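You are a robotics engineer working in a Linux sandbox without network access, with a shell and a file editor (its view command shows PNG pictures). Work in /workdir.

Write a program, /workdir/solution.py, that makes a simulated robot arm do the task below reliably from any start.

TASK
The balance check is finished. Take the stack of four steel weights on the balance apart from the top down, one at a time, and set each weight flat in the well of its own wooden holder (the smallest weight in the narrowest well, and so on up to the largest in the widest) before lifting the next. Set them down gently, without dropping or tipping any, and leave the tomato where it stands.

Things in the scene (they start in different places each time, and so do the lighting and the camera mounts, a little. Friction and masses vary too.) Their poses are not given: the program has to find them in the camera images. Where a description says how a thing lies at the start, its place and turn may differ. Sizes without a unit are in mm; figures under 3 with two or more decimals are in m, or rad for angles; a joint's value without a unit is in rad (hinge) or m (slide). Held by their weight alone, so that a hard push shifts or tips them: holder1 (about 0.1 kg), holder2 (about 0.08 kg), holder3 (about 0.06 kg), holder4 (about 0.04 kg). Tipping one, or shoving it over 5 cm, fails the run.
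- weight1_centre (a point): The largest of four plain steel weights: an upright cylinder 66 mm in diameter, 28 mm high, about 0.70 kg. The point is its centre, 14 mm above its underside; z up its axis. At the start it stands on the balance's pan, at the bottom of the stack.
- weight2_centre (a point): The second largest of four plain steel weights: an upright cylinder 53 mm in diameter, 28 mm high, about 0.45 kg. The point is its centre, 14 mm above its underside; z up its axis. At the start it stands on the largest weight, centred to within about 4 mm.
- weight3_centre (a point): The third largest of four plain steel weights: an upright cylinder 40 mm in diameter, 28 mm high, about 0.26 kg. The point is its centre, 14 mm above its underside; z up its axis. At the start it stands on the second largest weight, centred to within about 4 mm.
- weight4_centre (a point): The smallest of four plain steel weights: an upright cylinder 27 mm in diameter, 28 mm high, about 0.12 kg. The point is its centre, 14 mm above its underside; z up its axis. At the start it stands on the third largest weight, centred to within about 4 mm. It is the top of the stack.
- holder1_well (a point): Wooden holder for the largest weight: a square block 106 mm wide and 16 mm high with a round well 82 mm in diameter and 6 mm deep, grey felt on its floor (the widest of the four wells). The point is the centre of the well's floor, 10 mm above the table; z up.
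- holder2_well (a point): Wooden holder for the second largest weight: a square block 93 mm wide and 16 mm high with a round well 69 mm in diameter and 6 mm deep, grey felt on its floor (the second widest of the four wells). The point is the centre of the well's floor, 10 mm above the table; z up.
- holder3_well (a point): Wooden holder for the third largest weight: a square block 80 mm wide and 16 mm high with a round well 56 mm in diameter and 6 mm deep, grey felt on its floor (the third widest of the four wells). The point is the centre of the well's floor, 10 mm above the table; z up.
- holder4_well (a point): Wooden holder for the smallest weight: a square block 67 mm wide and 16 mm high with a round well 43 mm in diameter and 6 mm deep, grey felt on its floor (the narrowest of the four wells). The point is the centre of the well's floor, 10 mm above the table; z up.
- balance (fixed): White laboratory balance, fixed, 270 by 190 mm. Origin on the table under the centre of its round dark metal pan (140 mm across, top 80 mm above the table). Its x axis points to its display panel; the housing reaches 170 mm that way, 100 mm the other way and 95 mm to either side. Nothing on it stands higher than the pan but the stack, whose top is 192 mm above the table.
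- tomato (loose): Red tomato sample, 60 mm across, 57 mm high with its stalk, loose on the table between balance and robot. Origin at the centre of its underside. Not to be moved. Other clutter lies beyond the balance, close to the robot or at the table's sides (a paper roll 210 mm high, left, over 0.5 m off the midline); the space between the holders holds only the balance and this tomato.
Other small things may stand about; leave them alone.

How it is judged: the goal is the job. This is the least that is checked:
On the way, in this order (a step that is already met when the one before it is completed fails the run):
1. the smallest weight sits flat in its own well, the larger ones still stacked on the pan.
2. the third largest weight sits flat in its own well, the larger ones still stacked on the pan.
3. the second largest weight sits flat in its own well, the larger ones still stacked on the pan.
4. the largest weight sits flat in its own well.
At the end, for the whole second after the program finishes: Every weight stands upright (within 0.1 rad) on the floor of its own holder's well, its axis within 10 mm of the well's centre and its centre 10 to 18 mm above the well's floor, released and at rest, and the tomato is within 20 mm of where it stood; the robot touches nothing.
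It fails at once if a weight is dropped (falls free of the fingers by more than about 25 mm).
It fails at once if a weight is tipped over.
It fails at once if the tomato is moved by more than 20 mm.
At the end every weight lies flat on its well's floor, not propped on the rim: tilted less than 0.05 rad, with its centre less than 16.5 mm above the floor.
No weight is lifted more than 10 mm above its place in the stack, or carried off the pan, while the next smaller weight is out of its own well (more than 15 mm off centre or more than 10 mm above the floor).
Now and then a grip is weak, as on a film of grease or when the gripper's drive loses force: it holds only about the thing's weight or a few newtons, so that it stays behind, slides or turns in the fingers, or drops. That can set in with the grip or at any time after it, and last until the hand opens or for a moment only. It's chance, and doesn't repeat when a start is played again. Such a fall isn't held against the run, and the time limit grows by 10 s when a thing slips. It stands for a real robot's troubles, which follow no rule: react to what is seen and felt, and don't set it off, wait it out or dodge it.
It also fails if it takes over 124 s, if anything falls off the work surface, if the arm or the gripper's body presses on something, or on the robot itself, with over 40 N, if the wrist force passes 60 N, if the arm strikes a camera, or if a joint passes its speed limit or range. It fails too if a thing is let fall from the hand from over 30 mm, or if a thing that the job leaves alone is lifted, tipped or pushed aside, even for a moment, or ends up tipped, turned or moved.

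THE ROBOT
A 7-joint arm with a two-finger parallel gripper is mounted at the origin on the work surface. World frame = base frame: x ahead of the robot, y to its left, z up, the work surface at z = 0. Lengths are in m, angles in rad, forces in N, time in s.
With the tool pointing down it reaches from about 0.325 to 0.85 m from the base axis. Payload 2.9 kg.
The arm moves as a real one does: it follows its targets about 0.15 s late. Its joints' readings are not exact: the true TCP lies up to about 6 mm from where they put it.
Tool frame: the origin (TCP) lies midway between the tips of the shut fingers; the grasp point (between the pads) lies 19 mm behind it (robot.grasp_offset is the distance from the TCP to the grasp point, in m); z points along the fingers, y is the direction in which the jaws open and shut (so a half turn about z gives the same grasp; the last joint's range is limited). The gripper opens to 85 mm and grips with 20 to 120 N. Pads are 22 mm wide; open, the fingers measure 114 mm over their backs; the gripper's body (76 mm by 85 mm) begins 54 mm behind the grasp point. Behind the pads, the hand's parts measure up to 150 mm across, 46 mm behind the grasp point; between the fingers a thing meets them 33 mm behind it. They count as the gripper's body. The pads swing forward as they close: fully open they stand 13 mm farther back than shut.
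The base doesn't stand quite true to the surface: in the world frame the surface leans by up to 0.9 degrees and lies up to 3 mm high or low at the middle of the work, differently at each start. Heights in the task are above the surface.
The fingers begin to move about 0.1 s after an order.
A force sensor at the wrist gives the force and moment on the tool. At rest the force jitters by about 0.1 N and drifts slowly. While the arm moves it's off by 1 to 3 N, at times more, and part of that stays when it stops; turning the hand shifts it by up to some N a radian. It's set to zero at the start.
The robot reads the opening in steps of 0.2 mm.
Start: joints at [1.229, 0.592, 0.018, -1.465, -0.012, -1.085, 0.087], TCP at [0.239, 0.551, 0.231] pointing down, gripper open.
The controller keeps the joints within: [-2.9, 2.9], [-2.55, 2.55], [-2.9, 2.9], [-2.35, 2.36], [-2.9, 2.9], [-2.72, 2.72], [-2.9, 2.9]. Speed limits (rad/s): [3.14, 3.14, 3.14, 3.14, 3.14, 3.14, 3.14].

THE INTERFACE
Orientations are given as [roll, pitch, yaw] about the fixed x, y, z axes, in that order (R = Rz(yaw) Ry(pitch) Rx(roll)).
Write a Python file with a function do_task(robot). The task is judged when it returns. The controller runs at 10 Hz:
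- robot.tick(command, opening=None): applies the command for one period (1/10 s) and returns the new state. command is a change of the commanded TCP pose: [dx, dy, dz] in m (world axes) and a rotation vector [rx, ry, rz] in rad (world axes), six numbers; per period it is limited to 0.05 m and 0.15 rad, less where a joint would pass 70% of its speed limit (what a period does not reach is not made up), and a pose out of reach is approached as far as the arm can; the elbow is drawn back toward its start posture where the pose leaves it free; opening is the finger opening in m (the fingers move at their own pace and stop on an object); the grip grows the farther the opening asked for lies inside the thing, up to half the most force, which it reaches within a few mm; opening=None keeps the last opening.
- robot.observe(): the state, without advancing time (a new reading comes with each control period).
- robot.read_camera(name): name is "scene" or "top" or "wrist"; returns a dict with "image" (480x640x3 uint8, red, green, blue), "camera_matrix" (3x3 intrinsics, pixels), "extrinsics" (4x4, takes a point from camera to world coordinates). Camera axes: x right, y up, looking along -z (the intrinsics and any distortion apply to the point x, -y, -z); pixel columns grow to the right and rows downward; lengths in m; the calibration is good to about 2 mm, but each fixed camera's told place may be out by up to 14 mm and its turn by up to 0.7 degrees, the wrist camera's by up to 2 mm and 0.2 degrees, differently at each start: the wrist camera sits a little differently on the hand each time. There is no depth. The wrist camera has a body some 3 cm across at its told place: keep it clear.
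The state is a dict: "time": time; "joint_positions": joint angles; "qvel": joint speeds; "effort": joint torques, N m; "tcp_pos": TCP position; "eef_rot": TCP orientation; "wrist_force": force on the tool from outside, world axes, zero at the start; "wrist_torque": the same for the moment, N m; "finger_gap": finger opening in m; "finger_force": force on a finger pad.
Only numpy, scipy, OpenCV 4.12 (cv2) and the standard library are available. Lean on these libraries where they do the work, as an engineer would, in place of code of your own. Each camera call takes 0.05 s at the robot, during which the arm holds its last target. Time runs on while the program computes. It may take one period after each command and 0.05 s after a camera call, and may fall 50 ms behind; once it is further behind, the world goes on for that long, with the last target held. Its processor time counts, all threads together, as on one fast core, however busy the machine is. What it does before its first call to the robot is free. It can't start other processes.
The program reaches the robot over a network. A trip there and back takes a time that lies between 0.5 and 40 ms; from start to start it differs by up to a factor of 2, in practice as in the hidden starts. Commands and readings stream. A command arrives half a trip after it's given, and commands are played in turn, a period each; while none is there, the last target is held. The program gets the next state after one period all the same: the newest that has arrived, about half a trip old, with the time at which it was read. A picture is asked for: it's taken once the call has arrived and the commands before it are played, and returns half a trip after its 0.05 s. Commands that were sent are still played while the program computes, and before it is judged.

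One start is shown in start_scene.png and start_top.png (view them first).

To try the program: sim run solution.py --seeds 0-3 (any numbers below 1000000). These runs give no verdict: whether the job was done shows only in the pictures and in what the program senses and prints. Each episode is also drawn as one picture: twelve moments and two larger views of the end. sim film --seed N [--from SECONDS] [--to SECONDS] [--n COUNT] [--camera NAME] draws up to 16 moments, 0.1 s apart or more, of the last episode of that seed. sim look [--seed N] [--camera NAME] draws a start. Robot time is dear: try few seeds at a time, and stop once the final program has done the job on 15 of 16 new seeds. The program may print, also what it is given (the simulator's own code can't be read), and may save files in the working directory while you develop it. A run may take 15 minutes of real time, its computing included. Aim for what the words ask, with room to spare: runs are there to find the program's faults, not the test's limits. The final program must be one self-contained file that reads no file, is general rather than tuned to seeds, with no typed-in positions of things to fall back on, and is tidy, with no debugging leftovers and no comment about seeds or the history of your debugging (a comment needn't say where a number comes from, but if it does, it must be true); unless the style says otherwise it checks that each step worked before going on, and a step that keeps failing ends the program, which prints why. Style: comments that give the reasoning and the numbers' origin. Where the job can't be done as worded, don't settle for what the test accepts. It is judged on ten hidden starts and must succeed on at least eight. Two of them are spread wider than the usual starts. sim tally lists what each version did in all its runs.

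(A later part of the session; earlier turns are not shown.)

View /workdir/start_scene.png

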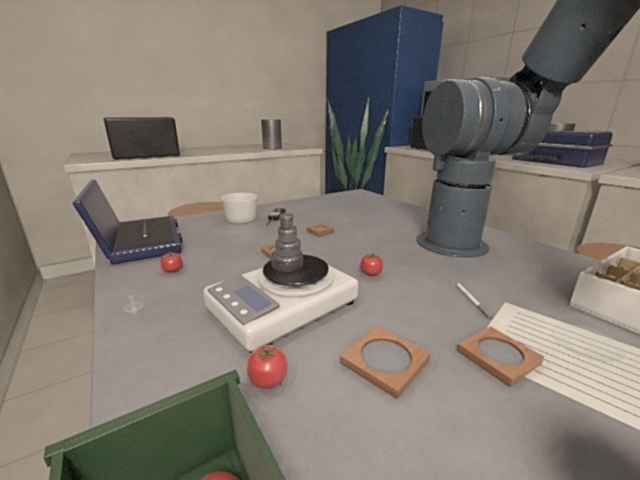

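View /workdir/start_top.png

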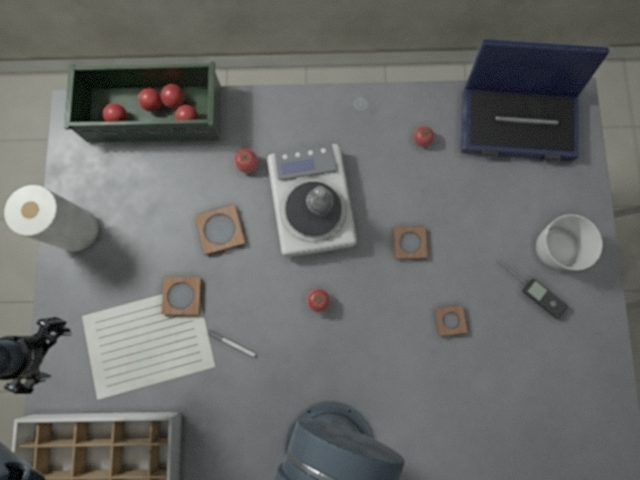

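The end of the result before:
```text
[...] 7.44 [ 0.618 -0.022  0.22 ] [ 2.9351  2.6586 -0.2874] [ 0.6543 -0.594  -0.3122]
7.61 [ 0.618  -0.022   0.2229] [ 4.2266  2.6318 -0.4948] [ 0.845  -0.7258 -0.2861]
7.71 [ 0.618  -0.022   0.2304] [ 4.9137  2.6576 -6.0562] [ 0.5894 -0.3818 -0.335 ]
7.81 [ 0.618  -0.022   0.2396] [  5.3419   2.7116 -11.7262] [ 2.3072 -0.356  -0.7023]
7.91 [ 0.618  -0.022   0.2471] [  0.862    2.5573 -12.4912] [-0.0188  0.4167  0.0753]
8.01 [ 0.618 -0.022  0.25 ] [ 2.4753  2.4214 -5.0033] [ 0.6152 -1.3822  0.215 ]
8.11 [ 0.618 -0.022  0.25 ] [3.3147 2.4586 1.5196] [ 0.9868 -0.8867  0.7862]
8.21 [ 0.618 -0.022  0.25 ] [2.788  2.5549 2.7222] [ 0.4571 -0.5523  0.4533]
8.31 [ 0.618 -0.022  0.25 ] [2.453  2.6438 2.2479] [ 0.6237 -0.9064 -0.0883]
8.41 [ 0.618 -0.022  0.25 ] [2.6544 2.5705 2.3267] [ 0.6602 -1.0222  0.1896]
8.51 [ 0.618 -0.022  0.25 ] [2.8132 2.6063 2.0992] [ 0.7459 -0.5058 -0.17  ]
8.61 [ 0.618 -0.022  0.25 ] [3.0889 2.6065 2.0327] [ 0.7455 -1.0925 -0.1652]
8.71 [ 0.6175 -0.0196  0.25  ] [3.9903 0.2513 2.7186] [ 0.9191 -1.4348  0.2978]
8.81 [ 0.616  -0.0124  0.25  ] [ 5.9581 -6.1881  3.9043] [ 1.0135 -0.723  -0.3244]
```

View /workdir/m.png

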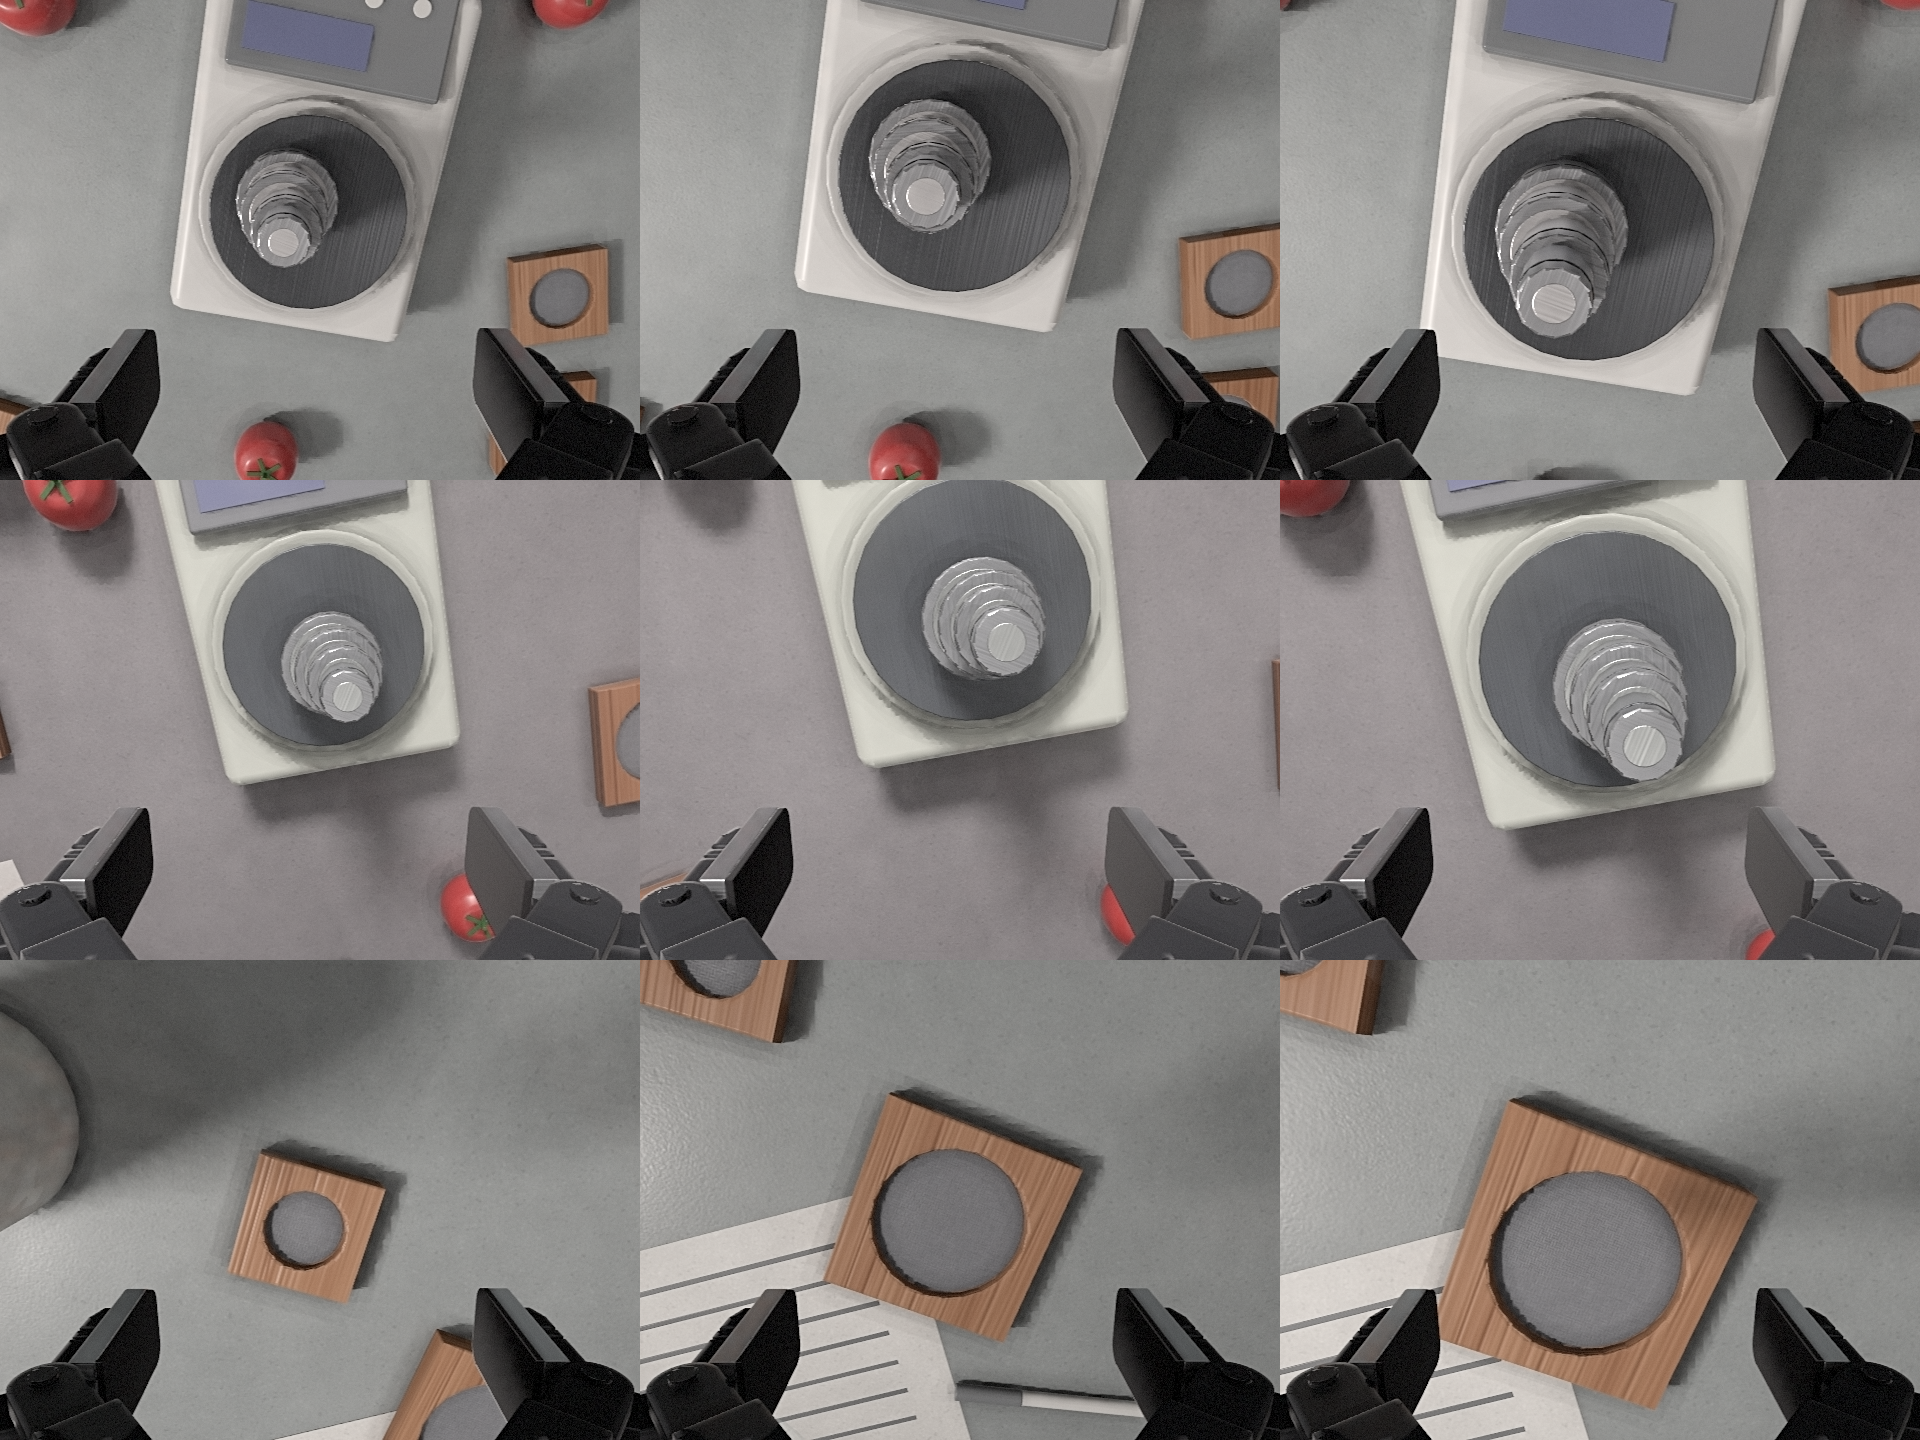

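```bash
cd /workdir; python3 -c "
from c0 import *
o=[]
for f in glob.glob('d/v_*'):
    D=pickle.load(open(f,'rb'))
    im=D['w'][2][2]['image'][...,::-1]
    a=cv2.resize(im[120:360,190:430],None,fx=4,fy=4,interpolation=cv2.INTER_CUBIC)
    u,v=project(D['scene'],[*D['pan'][:2],.12]).astype(int)
    b=cv2.resize(D['scene']['image'][v-60:v+60,u-80:u+80,::-1],None,fx=6,fy=6,interpolation=cv2.INTER_CUBIC)
    o.append(np.vstack([a,b]))
cv2.imwrite('m.png',np.hstack(o))"
```

View /workdir/m.png

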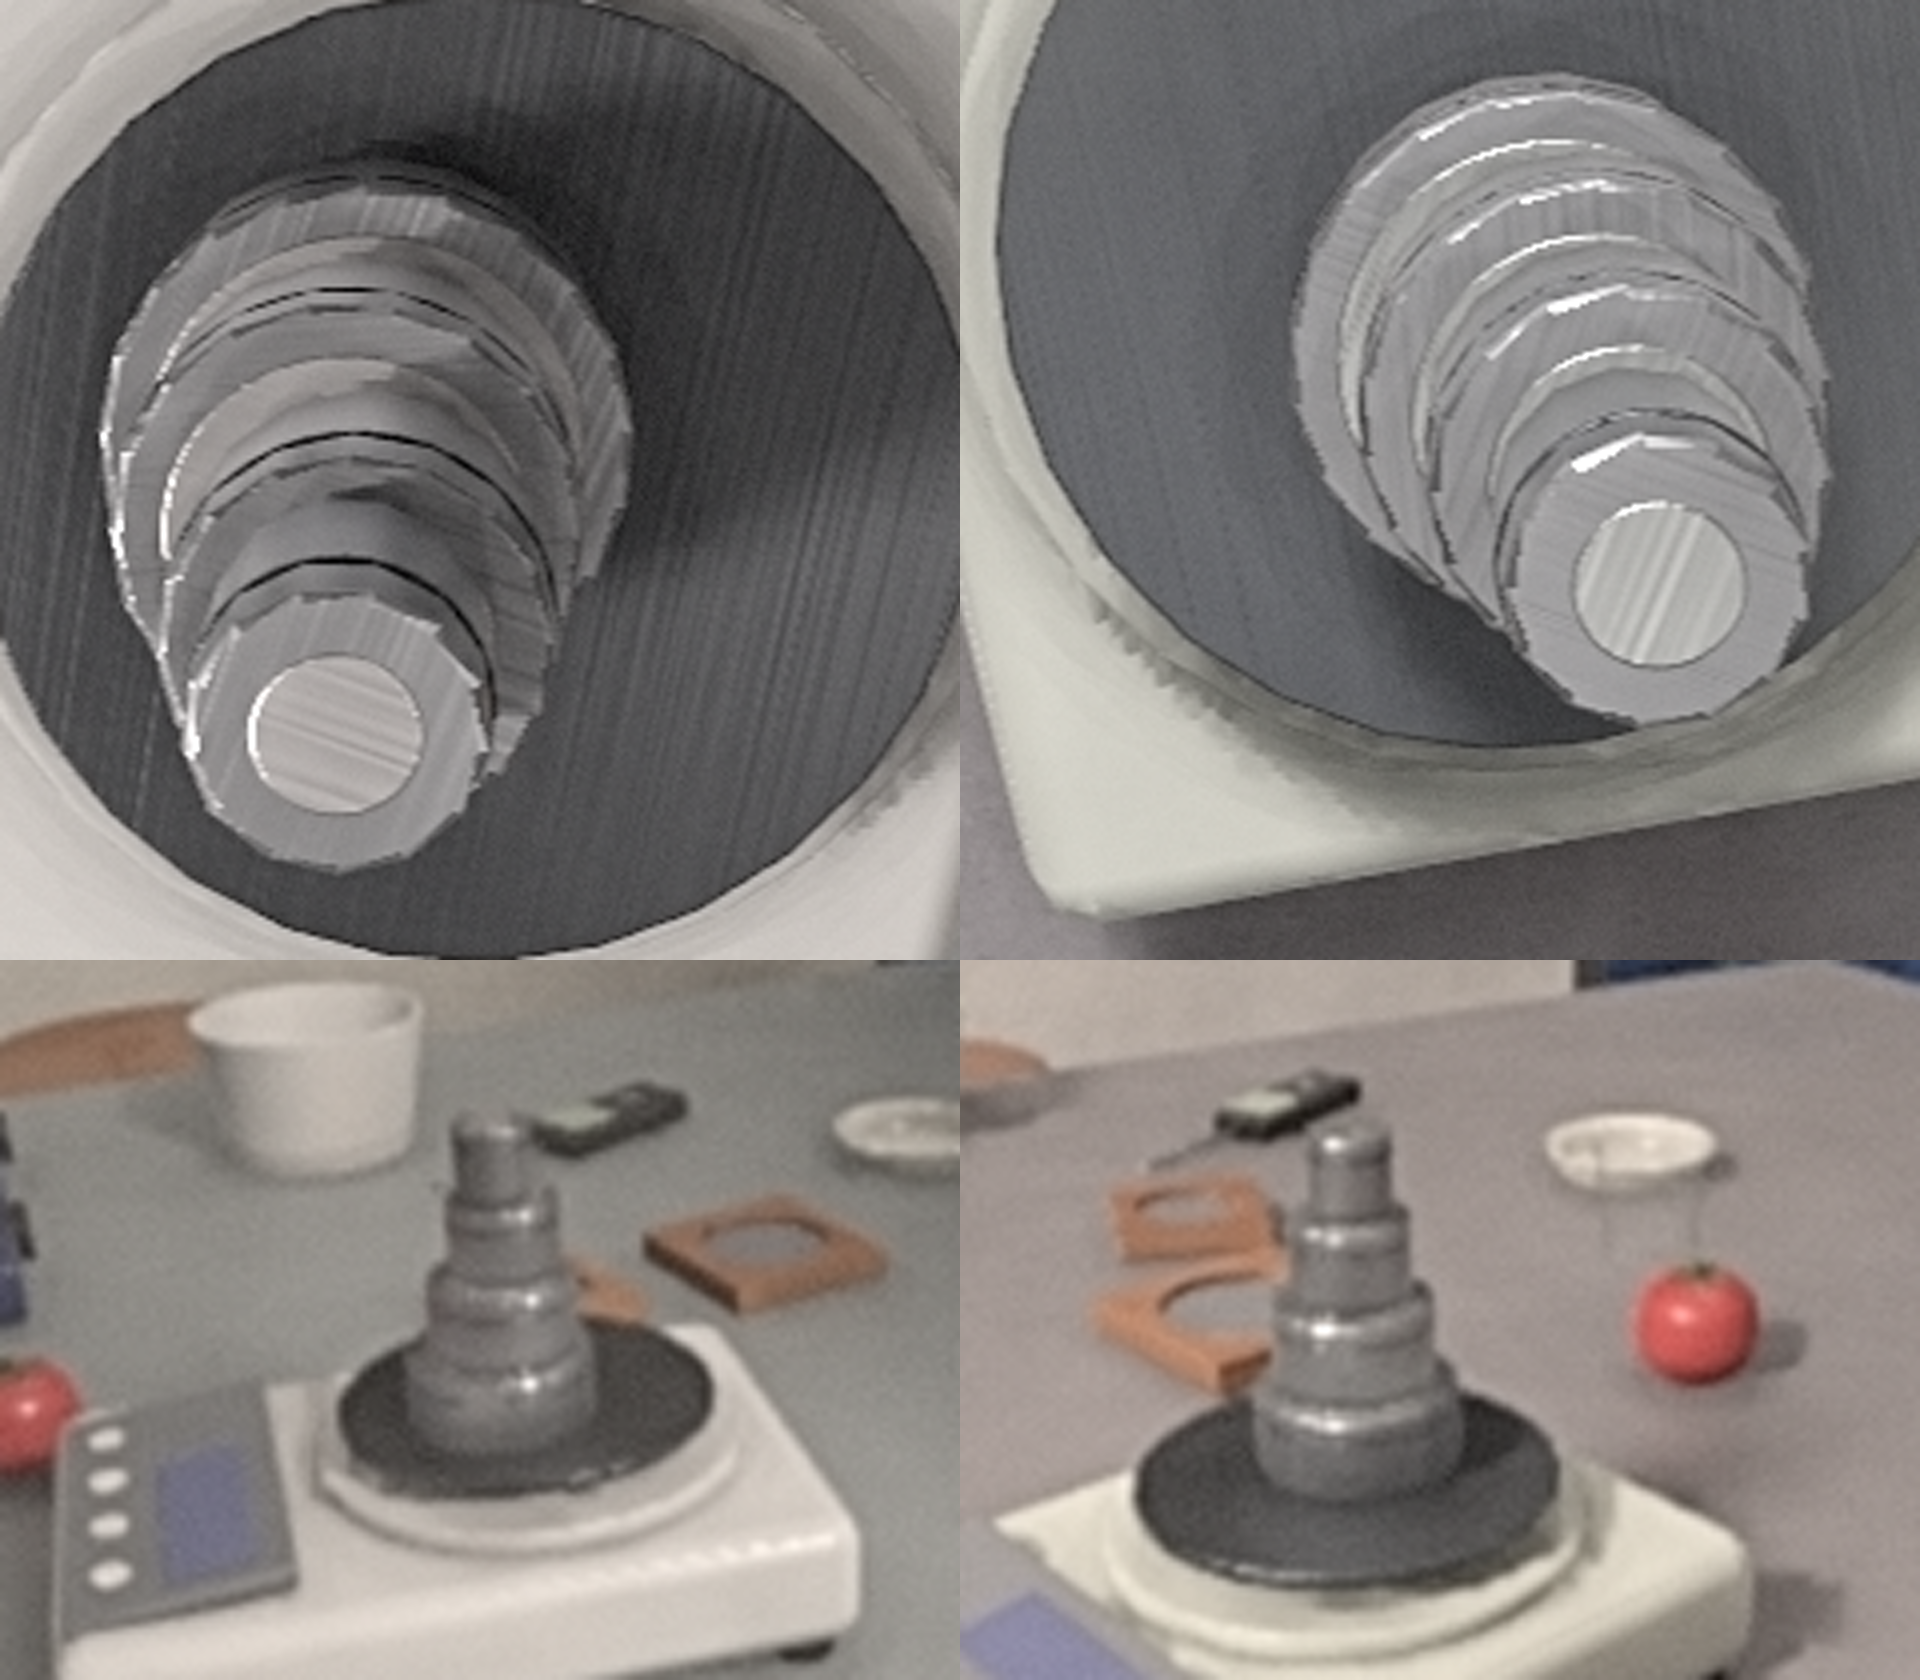

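```bash
cd /workdir; cat > t1.py <<'E'
from c0 import *
from scipy.optimize import least_squares
from scipy.ndimage import gaussian_filter1d
np.set_printoptions(precision=2,suppress=True,linewidth=150)
def onplane(cam,uv,z):
    T=cam['extrinsics'];K=cam['camera_matrix']
    d=np.c_[(uv-K[:2,2])/K[0,0]*[1,-1],-np.ones(len(uv))]@T[:3,:3].T
    return (T[:3,3]+d*((z-T[2,3])/d[:,2:]))[:,:2]
def edges(cam,ch,c,r,w,sign):
    a=np.linspace(0,2*np.pi,120,endpoint=False);rr=r+np.arange(-w,w,.0001)
    P=c+np.stack([np.cos(a)[:,None]*rr,np.sin(a)[:,None]*rr,0*a[:,None]*rr],-1)
    uv=project(cam,P).astype(np.float32)
    g=gaussian_filter1d(cv2.remap(ch,uv[...,0],uv[...,1],cv2.INTER_LINEAR),4,order=1,axis=1)
    g=g*sign if sign else abs(g)
    return uv[np.arange(120),g.argmax(1)].astype(float)
def fit(cam,ch,c,r,sign,ws,free=False):
    c=np.array(c,float)
    for w in ws:
        uv=edges(cam,ch,c,r,w,sign)
        if free:
            o=least_squares(lambda p:(np.linalg.norm(onplane(cam,uv,c[2])-p[:2],axis=1)-p[2])*1e3,[*c[:2],r],loss='cauchy',f_scale=.4);c[:2]=o.x[:2];r=o.x[2]
        else:
            o=least_squares(lambda p:(np.linalg.norm(onplane(cam,uv,p[2])-p[:2],axis=1)-r)*1e3,c,loss='cauchy',f_scale=.4);c=o.x
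    return c,r,(abs(o.fun)<.6).mean()
def rings(cam,c,rs,half=.06,res=.0004):
    g=cv2.cvtColor(plan(cam,c[2],c[0]-half,c[0]+half,c[1]-half,c[1]+half,res),cv2.COLOR_RGB2GRAY).astype(np.float32)
    g=cv2.GaussianBlur(g,(0,0),1)
    gx=cv2.Sobel(g,-1,0,1)/8;gy=cv2.Sobel(g,-1,1,0)/8;m=gx*gx+gy*gy+9
    n=int(max(rs)/res)+8;X,Y=np.mgrid[-n:n+1,-n:n+1]*res;R=np.hypot(X,Y);A=np.arctan2(Y,X)
    k=sum((lambda e:e/e.sum())(np.exp(-.5*((R-r)/.0005)**2)) for r in rs)/len(rs)
    s=cv2.filter2D((gx*gx-gy*gy)/m,-1,k*np.cos(2*A))+cv2.filter2D(2*gx*gy/m,-1,k*np.sin(2*A))
    i,j=np.unravel_index(s.argmax(),s.shape)
    return np.array([c[0]-half+i*res,c[1]-half+j*res,c[2]]),s.max()
if __name__=='__main__':
  for f in glob.glob('d/v_*'):
    D=pickle.load(open(f,'rb'));print(f,D['pan'])
    for tag,s,cam in D['w']:
        g=cv2.cvtColor(cam['image'],cv2.COLOR_RGB2GRAY).astype(np.float32)
        if tag[0]=='s':
            c,r,q=fit(cam,g,[*D['pan'][:2],.08],.07,1,[.025,.006,.002])
            t,sc=rings(cam,c+[0,0,.112],[.013,.007])
            t2,r2,q2=fit(cam,g,t,.007,-1,[.002,.001],True)
            t3,r3,q3=fit(cam,g,t,.013,0,[.002,.001],True)
            print(tag,c*1e3,q,t*1e3,sc,t2*1e3,round(r2*1e3,2),q2,round(r3*1e3,2),q3)
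        elif len(D['H'])==4:
            k=int(tag[1]);im=cam['image'].astype(np.float32);ch=(im[...,0]-im[...,2])/(im[...,0]+im[...,2]+10)
            c,r,q=fit(cam,ch,[*D['H'][k][1:],.013],(.043+.013*k)/2,1,[.02,.005,.002])
            print(tag,np.array(D['H'][k][1:])*1e3,c*1e3,q)
E
python3 t1.py
```

```text
d/v_76589.pkl (np.float64(0.618), np.float64(-0.02200000000000002), np.float32(82.954956))
s30 [606.76 -16.53  78.92] 0.9333333333333333 [618.76  -4.53 190.92] 0.64278626 [618.81  -4.47 190.92] 7.35 1.0 12.85 0.9833333333333333
s25 [607.1  -17.01  79.14] 0.95 [619.5   -5.01 191.14] 0.6143669 [619.36  -4.99 191.14] 7.34 1.0 12.82 0.9833333333333333
s22 [606.93 -17.31  79.64] 0.9416666666666667 [618.93  -5.31 191.64] 0.6436124 [618.84  -5.34 191.64] 7.37 1.0 12.75 0.975
h0a [527.7  408.92] [586.81 394.08 284.41] 1.0
h0b [527.7  408.92] [531.39 413.53  57.  ] 0.55
h1a [ 523.28 -244.96] [ 515.96 -238.87    1.  ] 0.95
h1b [ 523.28 -244.96] [ 515.85 -239.51    2.79] 0.9833333333333333
h2a [ 394.39 -242.72] [ 387.7  -239.35    3.04] 0.9666666666666667
h2b [ 394.39 -242.72] [ 387.7  -239.92    4.81] 0.95
h3a [391.86 302.8 ] [372.51 307.76   9.9 ] 0.9166666666666666
h3b [391.86 302.8 ] [372.83 307.17  10.59] 0.9666666666666667
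d/v_57894.pkl (np.float64(0.58), np.float64(0.062000000000000055), np.float32(55.85208))
s30 [599.61  53.89  75.3 ] 0.9333333333333333 [592.81  45.09 187.3 ] 0.6543993 [592.55  44.89 187.3 ] 7.16 1.0 12.76 0.9916666666666667
s25 [599.88  53.44  75.11] 0.8916666666666667 [593.08  44.24 187.11] 0.61056525 [593.08  44.45 187.11] 7.28 1.0 12.79 0.9583333333333334
s22 [599.77  53.13  75.77] 0.9083333333333333 [592.97  44.33 187.77] 0.6206345 [592.58  44.1  187.77] 7.16 1.0 12.77 0.9916666666666667
```

```bash
cd /workdir; cat > solution.py <<'E'
"""Take four stacked steel weights off a balance and set each in its own holder.

The top camera tells roughly where things are (it may be 30 mm out on the table).
Whatever is touched is first measured with the wrist camera, from close by and with
the hand turned as it will be for the work, so that the errors of the joint readings
and of the camera's mount mostly cancel. The wrist force ends each set-down, the
finger gap tells of a lost weight, and a picture confirms each lift and each placing.

Lengths are in m. Weights and holders are indexed 0..3, smallest first.
"""
from dataclasses import dataclass

import cv2
import numpy as np
from scipy.ndimage import gaussian_filter1d
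from scipy.optimize import least_squares, linear_sum_assignment
from scipy.spatial.transform import Rotation

cv2.setNumThreads(1)  # the time of all threads is charged, so more gain nothing

# From the task description.
NAMES = ("smallest", "third largest", "second largest", "largest")
DIAMETER = np.array([0.027, 0.040, 0.053, 0.066])
LOAD = 9.81 * np.array([0.12, 0.26, 0.45, 0.70])
HEIGHT = 0.028
WELL_RADIUS = np.array([0.043, 0.056, 0.069, 0.082]) / 2
HOLDER_HALF = np.array([0.067, 0.080, 0.093, 0.106]) / 2
HOLDER_HEIGHT, FLOOR_HEIGHT, WELL_DEPTH = 0.016, 0.010, 0.006
PAN_RADIUS, PAN_HEIGHT = 0.070, 0.080
HOUSING_HALF = np.array([0.135, 0.095])
HOUSING_SHIFT = 0.035  # from the pan's centre to the housing's: (170 - 100) / 2 mm
TOMATO_RADIUS, TOMATO_HEIGHT = 0.030, 0.057
ROLL_Y, ROLL_HEIGHT = 0.5, 0.210
REACH = (0.325, 0.85)
OPEN = 0.085
PERIOD = 0.1

# Measured in the pictures. A weight's top shows two edges: its chamfered rim and a
# brighter disc in the middle.
RIM_RADIUS = DIAMETER / 2 - 0.0007
DISC_RADIUS = DIAMETER / 2 * 0.545
HOUSING_HEIGHT = 0.060

# The fingertips stop this far above a weight's underside: the well's 6 mm depth, as
# they overhang its rim, plus 5 mm for errors. That leaves 17 mm between the pads.
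TIP_CLEARANCE = 0.011
ATTEMPTS = 4
UP = np.array([0.0, 0.0, 1.0])


class Failure(Exception):
    """The job cannot go on."""


class Slipped(Exception):
    """The weight has left the fingers."""


# ---------------------------------------------------------------- geometry

def turn(points, angle):
    """Rotate 2-D points about the origin."""
    c, s = np.cos(angle), np.sin(angle)
    return np.asarray(points) @ np.array([[c, s], [-s, c]])


def at_height(xy, z):
    """Give point(s) the height z."""
    xy = np.asarray(xy)[..., :2]
    return np.concatenate([xy, np.full(xy.shape[:-1] + (1,), z)], axis=-1)


def directions(count):
    """Unit vectors evenly spread around the circle."""
    a = np.linspace(0, 2 * np.pi, count, endpoint=False)
    return np.c_[np.cos(a), np.sin(a)]


def square_outline(count, extent=1.0):
    """Points on the four sides of the square of half-width 1, and their normals."""
    side = np.c_[np.ones(count), np.linspace(-extent, extent, count)]
    return (np.vstack([turn(side, k * np.pi / 2) for k in range(4)]),
            np.repeat(directions(4), count, axis=0))


def distance(a, b):
    """Horizontal distance."""
    return np.linalg.norm(np.asarray(a)[..., :2] - np.asarray(b)[..., :2], axis=-1)


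def pointing_down(yaw):
    return Rotation.from_euler("xyz", [np.pi, 0, yaw])


def tip_setback(opening):
    """How far the fingertips stand behind the TCP at this opening.

    The pads are taken to swing on a 57 mm link, the usual size for such a gripper;
    the 6 mm offset makes the arc meet the stated 13 mm at full opening.
    """
    link, offset = 0.057, 0.006
    return np.sqrt(link**2 - offset**2) - np.sqrt(link**2 - (opening / 2 - offset)**2)


# ---------------------------------------------------------------- vision

class View:
    """One picture with its calibration."""

    def __init__(self, shot):
        self.rgb = shot["image"]
        self.grey = cv2.cvtColor(self.rgb, cv2.COLOR_RGB2GRAY).astype(np.float32)
        self.focal = np.diag(shot["camera_matrix"])[:2]
        self.centre = shot["camera_matrix"][:2, 2]
        self.axes = shot["extrinsics"][:3, :3] * [1, -1, -1]
        self.eye = shot["extrinsics"][:3, 3]

    def project(self, points):
        q = (points - self.eye) @ self.axes
        return q[..., :2] / q[..., 2:] * self.focal + self.centre

    def on_plane(self, pixels, z):
        """Where the pixels' rays meet the level plane at height z."""
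        rays = at_height((pixels - self.centre) / self.focal, 1.0) @ self.axes.T
        return self.eye[:2] + rays[..., :2] * (z - self.eye[2]) / rays[..., 2:]

    def sample(self, image, points):
        """The image's values at a 2-D array of world points."""
        return cv2.remap(image, self.project(points).astype(np.float32), None,
                         cv2.INTER_LINEAR, borderMode=cv2.BORDER_REPLICATE)

    def plan(self, image, centre, half, step):
        """Resample on a level grid, where circles are round and true to size."""
        x, y = (np.arange(-h, h, step) for h in np.broadcast_to(half, 2))
        grid = centre + at_height(np.stack(np.meshgrid(x, y, indexing="ij"), -1), 0.0)
        return self.sample(image, grid), grid

    def edges(self, image, points, normals, reach, sign):
        """Pixels of the steepest rise (sign 1), fall (-1) or either (0) along normals."""
        offsets = np.arange(-reach, reach, 0.0001)
        lines = points[:, None] + offsets[:, None] * at_height(normals, 0.0)[:, None]
        slope = gaussian_filter1d(self.sample(image, lines), 4, order=1, axis=1)
        best = (slope * sign if sign else np.abs(slope)).argmax(axis=1)
        return self.project(lines[np.arange(len(lines)), best])

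    def warmth(self):
        """Red over blue, whatever the brightness: about 0.3 on wood, 0 on grey."""
        red, _, blue = cv2.split(self.rgb.astype(np.float32))
        return (red - blue) / (red + blue + 10)

    def colour_mask(self, hues, saturation):
        """1 where the hue (degrees, -180..180) is in range and the colour is strong."""
        h, s, v = cv2.split(cv2.cvtColor(self.rgb.astype(np.float32), cv2.COLOR_RGB2HSV))
        h = (h + 180) % 360 - 180
        return ((h > hues[0]) & (h < hues[1]) & (s > saturation) & (v > 25)).astype(np.float32)

    def wood(self):
        return self.colour_mask((9, 42), 0.27)


def polar_grid(radius, step):
    """Radius and angle of each cell of a square filter kernel."""
    n = int(radius / step) + 1
    x, y = np.mgrid[-n:n + 1, -n:n + 1] * step
    return np.hypot(x, y), np.arctan2(y, x)


def ring_mean(image, inner, outer, step):
    """At each cell of a plan, the mean over the ring about it."""
    r, _ = polar_grid(outer, step)
    ring = (r >= inner) & (r <= outer)
    return cv2.filter2D(image, -1, ring / ring.sum(), borderType=cv2.BORDER_REPLICATE)


def peak(score):
    return np.unravel_index(score.argmax(), score.shape)


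def robust_fit(residuals, start):
    """Fit a model to edge points; also give the share of them within 0.8 mm of it.

    The loss scale, 0.4 mm, is about a wrist camera pixel at the working distance.
    """
    fit = least_squares(lambda p: residuals(p) / 0.0004, start, loss="cauchy",
                        x_scale="jac", ftol=1e-4, max_nfev=25)
    return fit.x, np.mean(np.abs(fit.fun) < 2)


def well_score(wood, k, step):
    """Near 1 where wood surrounds a hole of well k's size (the wall is 12 mm thick)."""
    r = WELL_RADIUS[k]
    return (ring_mean(wood, r + 0.001, r + 0.011, step)
            - ring_mean(wood, r - 0.012, r - 0.002, step))


def table_plan(view, image, z, step):
    """Plan of all that lies ahead of the robot within its reach."""
    return view.plan(image, np.array([0.5, 0.0, z]), (0.4, 0.65), step)


def spot_holders(top):
    """Rough well centres, smallest first, or None."""
    step = 0.002
    wood, grid = table_plan(top, top.wood(), HOLDER_HEIGHT, step)
    scores = np.array([well_score(wood, k, step) for k in range(4)])
    best = scores.max(axis=0)
    places, table = [], []
    for _ in range(6):  # two spare candidates, in case clutter looks like a holder
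        place = grid[peak(best)]
        near = distance(grid, place) < 0.05
        places.append(at_height(place, FLOOR_HEIGHT))
        table.append(scores[:, near].max(axis=1))
        best[near], scores[:, near] = -1, -1
    table = np.transpose(table)
    sizes, chosen = linear_sum_assignment(table, maximize=True)
    return [places[i] for i in chosen] if table[sizes, chosen].min() > 0.5 else None


def spot_balance(top):
    """Rough pan centre (a dark ring inside a white one) and the housing's turn."""
    step = 0.002
    grey, grid = table_plan(top, top.grey, PAN_HEIGHT, step)
    # Each eighth of the circle must show the step, which straight edges cannot.
    grey = cv2.GaussianBlur(grey, (0, 0), 2)
    steps = [np.roll(grey, -np.rint(d * (PAN_RADIUS + 0.011) / step).astype(int), (0, 1))
             - np.roll(grey, -np.rint(d * (PAN_RADIUS - 0.008) / step).astype(int), (0, 1))
             for d in directions(32)]
    pan = grid[peak(np.tanh(np.array(steps) / 50).mean(axis=0))]

    outline, normals = square_outline(20, 0.9)

    def contrast(angle):
        edge = outline * HOUSING_HALF + [HOUSING_SHIFT, 0]
        rows = pan[:2] + turn([edge - 0.008 * normals, edge + 0.010 * normals], angle)
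        inside, outside = top.sample(top.grey, at_height(rows, HOUSING_HEIGHT))
        return np.mean(inside - outside)

    return pan, max(np.radians(np.arange(-180, 180, 2)), key=contrast)


def spot_tomatoes(top):
    """Centres of the red blobs; a tomato covers some 400 pixels."""
    red = top.colour_mask((-20, 9), 0.45).astype(np.uint8)
    _, _, stats, centres = cv2.connectedComponentsWithStats(red)
    return top.on_plane(centres[1:][stats[1:, cv2.CC_STAT_AREA] > 100], TOMATO_RADIUS)


def measure_pan(view, guess):
    """Centre of the pan's top, its height following from its known size; or None."""
    normals, pan = directions(120), guess
    for reach in (0.025, 0.006, 0.002):
        pixels = view.edges(view.grey, pan + at_height(normals * PAN_RADIUS, 0.0),
                            normals, reach, 1)
        pan, share = robust_fit(
            lambda p: distance(view.on_plane(pixels, p[2]), p) - PAN_RADIUS, pan)
    return pan if share > 0.5 and abs(pan[2] - PAN_HEIGHT) < 0.018 else None


def measure_holder(view, k, guess):
    """Centre of the well's floor and the block's turn, or None.

    The whole outline of the wood is fitted. Seen at a slant, its outside is the union
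    of the block's top and bottom, and its hole is the overlap of the well's mouth and
    floor.
    """
    step = 0.001
    mask, warmth = view.wood(), view.warmth()
    wood, grid = view.plan(mask, guess + WELL_DEPTH * UP, 0.10, step)
    score = well_score(wood, k, step) - (distance(grid, guess) > 0.045)
    mouth = grid[peak(score)]
    square, sides = square_outline(20, 0.85)
    square, radial = square * HOLDER_HALF[k], directions(60)
    angles = np.radians(np.arange(0, 90, 2))
    inside = mouth + at_height([turn(0.95 * square, a) for a in angles], 0.0)
    cover = gaussian_filter1d(view.sample(mask, inside).mean(axis=1), 2, mode="wrap")
    pose = np.r_[mouth - WELL_DEPTH * UP, angles[cover.argmax()]]

    def residuals(p):
        block = [np.abs(turn(view.on_plane(outer, p[2] + dz) - p[:2], -p[3])).max(axis=1)
                 for dz in (-FLOOR_HEIGHT, WELL_DEPTH)]
        hole = [distance(view.on_plane(inner, p[2] + dz), p) for dz in (0, WELL_DEPTH)]
        return np.r_[np.minimum(*block) - HOLDER_HALF[k], np.maximum(*hole) - WELL_RADIUS[k]]

    for reach in (0.007, 0.002):
        mouth = pose[:3] + WELL_DEPTH * UP
        outer = view.edges(warmth, mouth + at_height(turn(square, pose[3]), 0.0),
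                           turn(sides, pose[3]), reach, -1)
        inner = view.edges(warmth, mouth + at_height(radial * WELL_RADIUS[k], 0.0),
                           radial, reach, 1)
        pose, share = robust_fit(residuals, pose)
    # The table's lean and the arm's error explain up to about 16 mm of height; a holder
    # of another size would seem some 30 mm too high or low.
    return pose if share > 0.5 and abs(pose[2] - FLOOR_HEIGHT) < 0.020 else None


def spot_weight(view, k, guess, span):
    """Best match to weight k's top within span of the guess, at the guess's height.

    Gives (score, centre). The score, at most 1, is how well the image's gradients
    point along the radius on both circles. Their sign is ignored (by doubling the
    angles), since shiny steel may be lighter or darker than what lies behind it.
    """
    step = 0.0005
    grey, grid = view.plan(view.grey, guess, span + DIAMETER[k] / 2, step)
    gx, gy = np.gradient(cv2.GaussianBlur(grey, (0, 0), 1))
    power = gx**2 + gy**2 + 9  # slopes under 3 grey levels a cell count as noise
    r, angle = polar_grid(RIM_RADIUS[k] + 0.002, step)
    rings = [np.exp(-0.5 * ((r - radius) / step)**2) for radius in (RIM_RADIUS[k], DISC_RADIUS[k])]
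    kernel = sum(ring / ring.sum() for ring in rings) / 2
    score = (cv2.filter2D((gx**2 - gy**2) / power, -1, kernel * np.cos(2 * angle))
             + cv2.filter2D(2 * gx * gy / power, -1, kernel * np.sin(2 * angle)))
    score[distance(grid, guess) > span] = 0
    return score.max(), grid[peak(score)]


def measure_weight(view, k, guess, span, heights=None):
    """Centre of weight k's top face, sought at each of the heights; or None."""
    score, top = max((spot_weight(view, k, at_height(guess, z), span)
                      for z in ([guess[2]] if heights is None else heights)),
                     key=lambda match: match[0])
    if score < 0.25:
        return None
    radial = directions(60)
    radii = np.repeat([RIM_RADIUS[k], DISC_RADIUS[k]], len(radial))
    normals = np.vstack([radial, radial])
    for reach in (0.002, 0.0012):
        pixels = view.edges(view.grey, top + at_height(normals * radii[:, None], 0.0),
                            normals, reach, 0)
        top, share = robust_fit(lambda p: distance(view.on_plane(pixels, p[2]), p) - radii, top)
    return top if share > 0.7 else None


# ---------------------------------------------------------------- motion

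class Arm:
    """Smooth moves on top of robot.tick, with a watch on the grip and the wrist force."""

    def __init__(self, robot):
        self.robot = robot
        self.state = robot.observe()
        self.target = self.position  # commands are changes, so their sum is kept here
        self.aim = self.rotation
        self.held = None  # diameter of the weight in the fingers

    @property
    def position(self):
        return np.array(self.state["tcp_pos"])

    @property
    def rotation(self):
        return Rotation.from_euler("xyz", self.state["eef_rot"])

    def look(self, camera="wrist"):
        return View(self.robot.read_camera(camera))

    def step(self, target=None, aim=None, opening=None):
        target = self.target if target is None else target
        aim = self.aim if aim is None else aim
        change = np.r_[target - self.target, (aim * self.aim.inv()).as_rotvec()]
        self.state = self.robot.tick(change, opening)
        self.target, self.aim = target, aim
        # Empty fingers run on to the opening asked for, 8 mm inside the weight.
        if self.held and self.state["finger_gap"] < self.held - 0.005:
            self.held = None
            raise Slipped

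    def settle(self):
        """Wait out the arm's 0.15 s lag, and a little longer if it is over 1 mm off."""
        for n in range(7):
            self.step()
            if n >= 2 and np.linalg.norm(self.position - self.target) < 0.001:
                return

    def resync(self):
        """Take the pose at rest to be the commanded one."""
        for _ in range(4):
            self.step()
        self.target, self.aim = self.position, self.rotation

    def move(self, *waypoints, aim=None, speed=0.35, opening=None):
        """Follow the waypoints at an even pace, turning to aim on the way, and settle."""
        points = np.vstack([self.target, *waypoints])
        along = np.r_[0, np.cumsum(np.linalg.norm(np.diff(points, axis=0), axis=1) + 1e-9)]
        first = self.aim
        swing = ((first if aim is None else aim) * first.inv()).as_rotvec()
        # Turns at 1 rad/s stay well under the joints' limit. Smoothing over half a
        # second gives gentle starts and stops, and rounds corners by under 20 mm.
        count = int(max(along[-1] / speed, np.linalg.norm(swing) / 1.0) / PERIOD) + 1
        share = np.linspace(0, 1, count + 1)
        tracks = [share] + [np.interp(share * along[-1], along, axis) for axis in points.T]
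        window = np.array([1, 2, 3, 2, 1]) / 9
        tracks = [np.convolve(np.pad(t, (3, 4), "edge"), window, "valid") for t in tracks]
        for row in np.transpose(tracks):
            self.step(row[1:], Rotation.from_rotvec(row[0] * swing) * first, opening)
        self.settle()

    def set_fingers(self, opening):
        """Order an opening and wait until the fingers have stopped."""
        self.held = None
        self.step(opening=opening)
        self.step()  # they start 0.1 s after the order
        for _ in range(15):
            gap = self.state["finger_gap"]
            self.step()
            if abs(self.state["finger_gap"] - gap) < 0.0003:
                return

    def lower_until_touch(self, lowest, force):
        """Sink at 10 mm/s until the upward force has grown by so much; say if it did."""
        before = self.state["wrist_force"][2]
        while self.target[2] > lowest:
            self.step(self.target - 0.001 * UP)
            if self.state["wrist_force"][2] - before > force:
                # The target runs ahead of the arm: take that back, or it would press on.
                self.step(self.target + 0.0015 * UP)
                return True
        return False


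# ---------------------------------------------------------------- the job

@dataclass
class Holder:
    well: np.ndarray  # centre of the well's floor
    angle: float = 0.0  # the block's turn
    yaw: float = 0.0  # the hand's turn for work at this holder


class Job:
    def __init__(self, robot):
        self.arm = Arm(robot)
        for _ in range(ATTEMPTS):
            top = self.arm.look("top")
            wells = spot_holders(top)
            if wells:
                break
        else:
            raise Failure("the top camera does not show four holders")
        self.holders = [Holder(well) for well in wells]
        self.pan, self.balance_angle = spot_balance(top)
        self.tomatoes = spot_tomatoes(top)
        self.placed = 0

    def run(self):
        # The hand starts beside the paper roll and only 20 mm higher: rise first.
        self.arm.move(at_height(self.arm.target, ROLL_HEIGHT + 0.05))
        self.arm.resync()
        for k in sorted(range(4), key=lambda k: -self.holders[k].well[1]):
            holder = self.holders[k]
            holder.yaw = self.clear_yaw(holder.well + TIP_CLEARANCE * UP, k)
            self.survey_holder(k)
        for k in range(4):
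            self.transfer(k)
            self.placed += 1

    # -- keeping clear

    def stack_top(self, k):
        """Height of weight k's top while it is in the stack."""
        return self.pan[2] + (4 - k) * HEIGHT

    def obstacles(self):
        """Points along the upper edges of the known things."""
        square, _ = square_outline(20)
        ring = directions(24)
        housing = turn(square * HOUSING_HALF + [HOUSING_SHIFT, 0], self.balance_angle)
        points = [at_height(self.pan[:2] + housing, self.pan[2] - PAN_HEIGHT + HOUSING_HEIGHT),
                  self.pan + at_height(ring * PAN_RADIUS, 0.0),
                  np.linspace([0.3, ROLL_Y, ROLL_HEIGHT], [0.9, ROLL_Y, ROLL_HEIGHT], 60)]
        points += [at_height(t + ring * TOMATO_RADIUS, TOMATO_HEIGHT) for t in self.tomatoes]
        for k, holder in enumerate(self.holders):
            points.append(holder.well
                          + at_height(turn(square * HOLDER_HALF[k], holder.angle), WELL_DEPTH))
            if k < self.placed:
                points.append(holder.well + at_height(ring * DIAMETER[k] / 2, HEIGHT))
        return np.vstack(points)

    def clear_yaw(self, tips, k):
        """The least turn of the hand that leaves it 25 mm of room, else the roomiest."""
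        points = self.obstacles() - tips
        points = points[points[:, 2] > -0.002]
        # The hand's stated sizes by height above the tips: fingers, linkage, and on one
        # side the camera, whose told place is 69 mm out and 141 mm up.
        across = np.interp(points[:, 2], [0.02, 0.05], [DIAMETER[k] / 2 + 0.025, 0.075])
        behind = np.interp(points[:, 2], [0.02, 0.06], [0.014, 0.040])
        ahead = np.where(points[:, 2] > 0.11, 0.085, behind)

        def merit(yaw):
            x, y = turn(points[:, :2], -yaw).T
            room = np.max([x - ahead, -x - behind, np.abs(y) - across], axis=0)
            return room.min(initial=0.025) - 0.001 * abs(yaw)

        return max(np.radians(np.arange(-90, 91, 10)), key=merit)

    def travel(self, goal, aim):
        """Move the empty hand, going over the stack if the straight way passes near it."""
        here = self.arm.target
        line = np.linspace(here, goal, 30)
        level = max(here[2], goal[2])
        if distance(line, self.pan).min() < 0.16:  # pan's radius, half the hand, a margin
            level = max(level, self.stack_top(self.placed) + 0.04)
        self.arm.move(at_height(line[2], level), at_height(line[-3], level), goal,
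                      aim=aim, opening=OPEN)

    def views_of(self, point, yaw, height):
        """Wrist pictures of a point, from a new angle each time another is wanted.

        With the TCP 20 mm short of the point it appears mid-picture, clear of the fingers.
        """
        for offset in ([-0.02, 0], [-0.035, 0.015], [-0.005, -0.015]):
            self.travel(point + at_height(turn(offset, yaw), height), pointing_down(yaw))
            yield self.arm.look()

    # -- measuring

    def survey_holder(self, k):
        """Measure holder k from close by; give the picture."""
        holder = self.holders[k]
        for view in self.views_of(holder.well, holder.yaw, 0.11):
            pose = measure_holder(view, k, holder.well)
            if pose is not None:
                holder.well, holder.angle = pose[:3], pose[3]
                return view
        raise Failure(f"the wrist camera cannot make out the {NAMES[k]} holder")

    def find_on_stack(self, k):
        """The top of weight k, which should be the top of the stack; or None."""
        for view in self.views_of(at_height(self.pan, self.stack_top(k)),
                                  self.holders[k].yaw, 0.05):
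            pan = measure_pan(view, self.pan)
            if pan is None:
                continue
            self.pan = pan
            top = measure_weight(view, k, at_height(pan, self.stack_top(k)), 0.06)
            if top is not None and abs(top[2] - self.stack_top(k)) < 0.010:
                # The wide pan tells the height better than the narrow weight does.
                z = self.stack_top(k)
                return at_height(view.on_plane(view.project(top), z), z)
        return None

    def find_fallen(self, k, near):
        """Search for weight k around the place where it was lost."""
        for view in self.views_of(at_height(near, 0), 0, 0.23):
            top = measure_weight(view, k, near, 0.10, np.arange(0.025, self.stack_top(k) + 0.01, 0.014))
            if top is not None:
                for view in self.views_of(top, 0, 0.06):
                    top2 = measure_weight(view, k, top, 0.02)
                    if top2 is not None:
                        return top2
        raise Failure(f"the {NAMES[k]} weight is lost")

    # -- handling

    def pick(self, k, top, yaw):
        """Grip weight k and lift it clear; give the offset from the TCP to its underside."""
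        arm = self.arm
        grip = top + (TIP_CLEARANCE - HEIGHT - tip_setback(DIAMETER[k])) * UP
        arm.move(top + 0.010 * UP, aim=pointing_down(yaw), speed=0.15,
                 opening=min(DIAMETER[k] + 0.022, OPEN))
        arm.move(grip, speed=0.08)
        arm.set_fingers(DIAMETER[k] - 0.008)
        if abs(arm.state["finger_gap"] - DIAMETER[k]) > 0.004:
            raise Slipped
        arm.held = DIAMETER[k]
        offset = top - arm.position
        arm.move(grip + 0.020 * UP, speed=0.10)
        seen = measure_weight(arm.look(), k, arm.position + offset, 0.012)
        if seen is not None:
            offset[:2] = (seen - arm.position)[:2]
        return offset - HEIGHT * UP

    def place(self, k, underside):
        """Carry the held weight to its holder, lower it until it bears, and let go."""
        arm, holder = self.arm, self.holders[k]
        seat = holder.well - underside
        here = arm.target
        level = self.pan[2] + 0.02 - underside[2]
        out = here + at_height(seat - here, 0.0) * min(0.08 / distance(seat, here), 1)
        arm.move(at_height(out, max(level, here[2])), at_height(seat, level), seat + 0.016 * UP,
                 aim=pointing_down(holder.yaw), speed=0.25)
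        arm.move(seat + 0.006 * UP, speed=0.05)
        if not arm.lower_until_touch(seat[2] - 0.010, LOAD[k] + 3):
            raise Failure("no touch")
        arm.set_fingers(DIAMETER[k] + 0.016)
        arm.move(arm.target + 0.04 * UP, speed=0.15)

    def transfer(self, k):
        """Bring weight k into its well, starting over from wherever it gets to on a slip."""
        holder = self.holders[k]
        top = self.find_on_stack(k)
        if top is None:
            raise Failure(f"the {NAMES[k]} weight is not to be seen on the pan")
        for _ in range(ATTEMPTS):
            try:
                self.place(k, self.pick(k, top, holder.yaw))
            except Slipped:
                print(f"The {NAMES[k]} weight slipped at {self.arm.state['time']:.1f} s.")
                near = self.arm.position
                self.arm.set_fingers(OPEN)
                self.arm.move(self.arm.target + 0.04 * UP)
                top = self.find_fallen(k, near)
                continue
            view = self.survey_holder(k)
            top = measure_weight(view, k, holder.well + HEIGHT * UP, 0.03)
            if top is None:
                top = self.find_fallen(k, holder.well)
            off = top - holder.well - HEIGHT * UP
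            print(k, "off", off * 1000, self.arm.state['time'])
            if distance(top, holder.well) < 0.0065:
                return
        raise Failure(f"the {NAMES[k]} weight is not in its well after {ATTEMPTS} attempts")


def do_task(robot):
    try:
        Job(robot).run()
    except Failure as reason:
        print(f"Stopped: {reason}.")
    else:
        print("All four weights are in their wells.")
E
cat > hook.py <<'E'

# ---- development recorder
import pickle as _pk
np.set_printoptions(precision=1,suppress=True,linewidth=150)
_do=do_task
class _Rec:
    def __init__(s,r): s.r=r;s.log=[];s.shots=[];s.calls=[];s.op=None
    def observe(s): return s.r.observe()
    def tick(s,c,o=None):
        if o is not None: s.op=o
        st=s.r.tick(c,o);s.log.append((np.array(c),s.op,st));return st
    def read_camera(s,n):
        c=s.r.read_camera(n);s.shots.append((n,s.r.observe(),c));return c
def do_task(robot):
    R=_Rec(robot);G=globals()
    def wrap(n):
        f=G[n]
        def g(v,*a,**k):
            o=f(v,*a,**k);R.calls.append((n,len(R.shots)-1,a,k,o))
            if VERB or o is None: print('  %.1f'%R.observe()['time'],n,len(R.shots)-1,a[0] if n!='measure_pan' else '',None if o is None else o*1e3)
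            return o
        G[n]=g
    for n in('measure_pan','measure_holder','measure_weight'):wrap(n)
    try:_do(R)
    finally:
        i=int(R.shots[0][2]['extrinsics'][:3,3].sum()*1e6)%100000
        print('rec',i);_pk.dump((R.log,R.shots,R.calls),open(f'd/r_{i}.pkl','wb'))
E
cat > t2.py <<'E'
from solution import *
import pickle,glob,time
np.set_printoptions(precision=1,suppress=True,linewidth=150)
for f in glob.glob('d/v_*'):
    D=pickle.load(open(f,'rb'));t=time.time();top=View(D['top']);W=spot_holders(top);pan,a=spot_balance(top)
    print(np.array(W)*1e3,pan*1e3,a,spot_tomatoes(top)*1e3,time.time()-t)
    for tag,s,cam in D['w']:
        v=View(cam);t=time.time()
        if tag[0]=='s':
            p=measure_pan(v,pan);print(tag,p*1e3,measure_weight(v,0,p+.112*UP,.06)*1e3,time.time()-t)
        elif len(D['H'])==4:
            k=int(tag[1]);print(tag,measure_holder(v,k,W[k])*1e3,time.time()-t)
E
python3 t2.py
```

```text
[[ 528.  410.   10.]
 [ 524. -244.   10.]
 [ 394. -242.   10.]
 [ 390.  304.   10.]] [618. -24.  80.] -0.20943951023931956 [[ 908.   419.2]
 [ 881.   558.6]
 [ 774.2  170.9]
 [ 762.  -219.1]
 [ 378.9   15.6]] 0.247056245803833
s30 [606.8 -16.5  78.9] [618.8  -4.4 190.7] 0.024088621139526367
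s25 [607.1 -17.   79.1] [619.3  -4.9 190.2] 0.02347564697265625
s22 [606.9 -17.3  79.6] [618.8  -5.3 191.4] 0.02357625961303711
h0a [ 506.8  414.2   13.8 1281.4] 0.030842065811157227
h0b [ 508.4  413.7   15.1 1290.8] 0.021366596221923828
h1a [ 517.9 -238.8    7.9  156.5] 0.0228731632232666
h1b [ 517.7 -239.8    8.   166.4] 0.022482872009277344
h2a [ 390.  -240.2   10.9  100.1] 0.021372079849243164
h2b [ 389.5 -240.6   10.7   99.3] 0.0222015380859375
h3a [ 374.5  307.    16.5 1202. ] 0.02197265625
h3b [ 374.6  306.7   15.7 1203.8] 0.023768901824951172
[[ 520.  370.   10.]
 [ 472. -368.   10.]
 [ 310.  318.   10.]
 [ 502. -224.   10.]] [580.  62.  80.] 0.17453292519943295 [[ 877.2  436.5]
 [ 847.2  570.7]
 [ 765.6 -217.2]
 [ 693.1  242.7]
 [ 344.9  -73. ]] 0.16959905624389648
s30 [599.6  53.9  75.3] [591.9  44.7 184.2] 0.022519588470458984
s25 [599.8  53.4  75. ] [593.1  44.5 186.9] 0.02225327491760254
Traceback (most recent call last):
  File "/workdir/t2.py", line 10, in <module>
    p=measure_pan(v,pan);print(tag,p*1e3,measure_weight(v,0,p+.112*UP,.06)*1e3,time.time()-t)
                                   ~^~~~
TypeError: unsupported operand type(s) for *: 'NoneType' and 'float'
```

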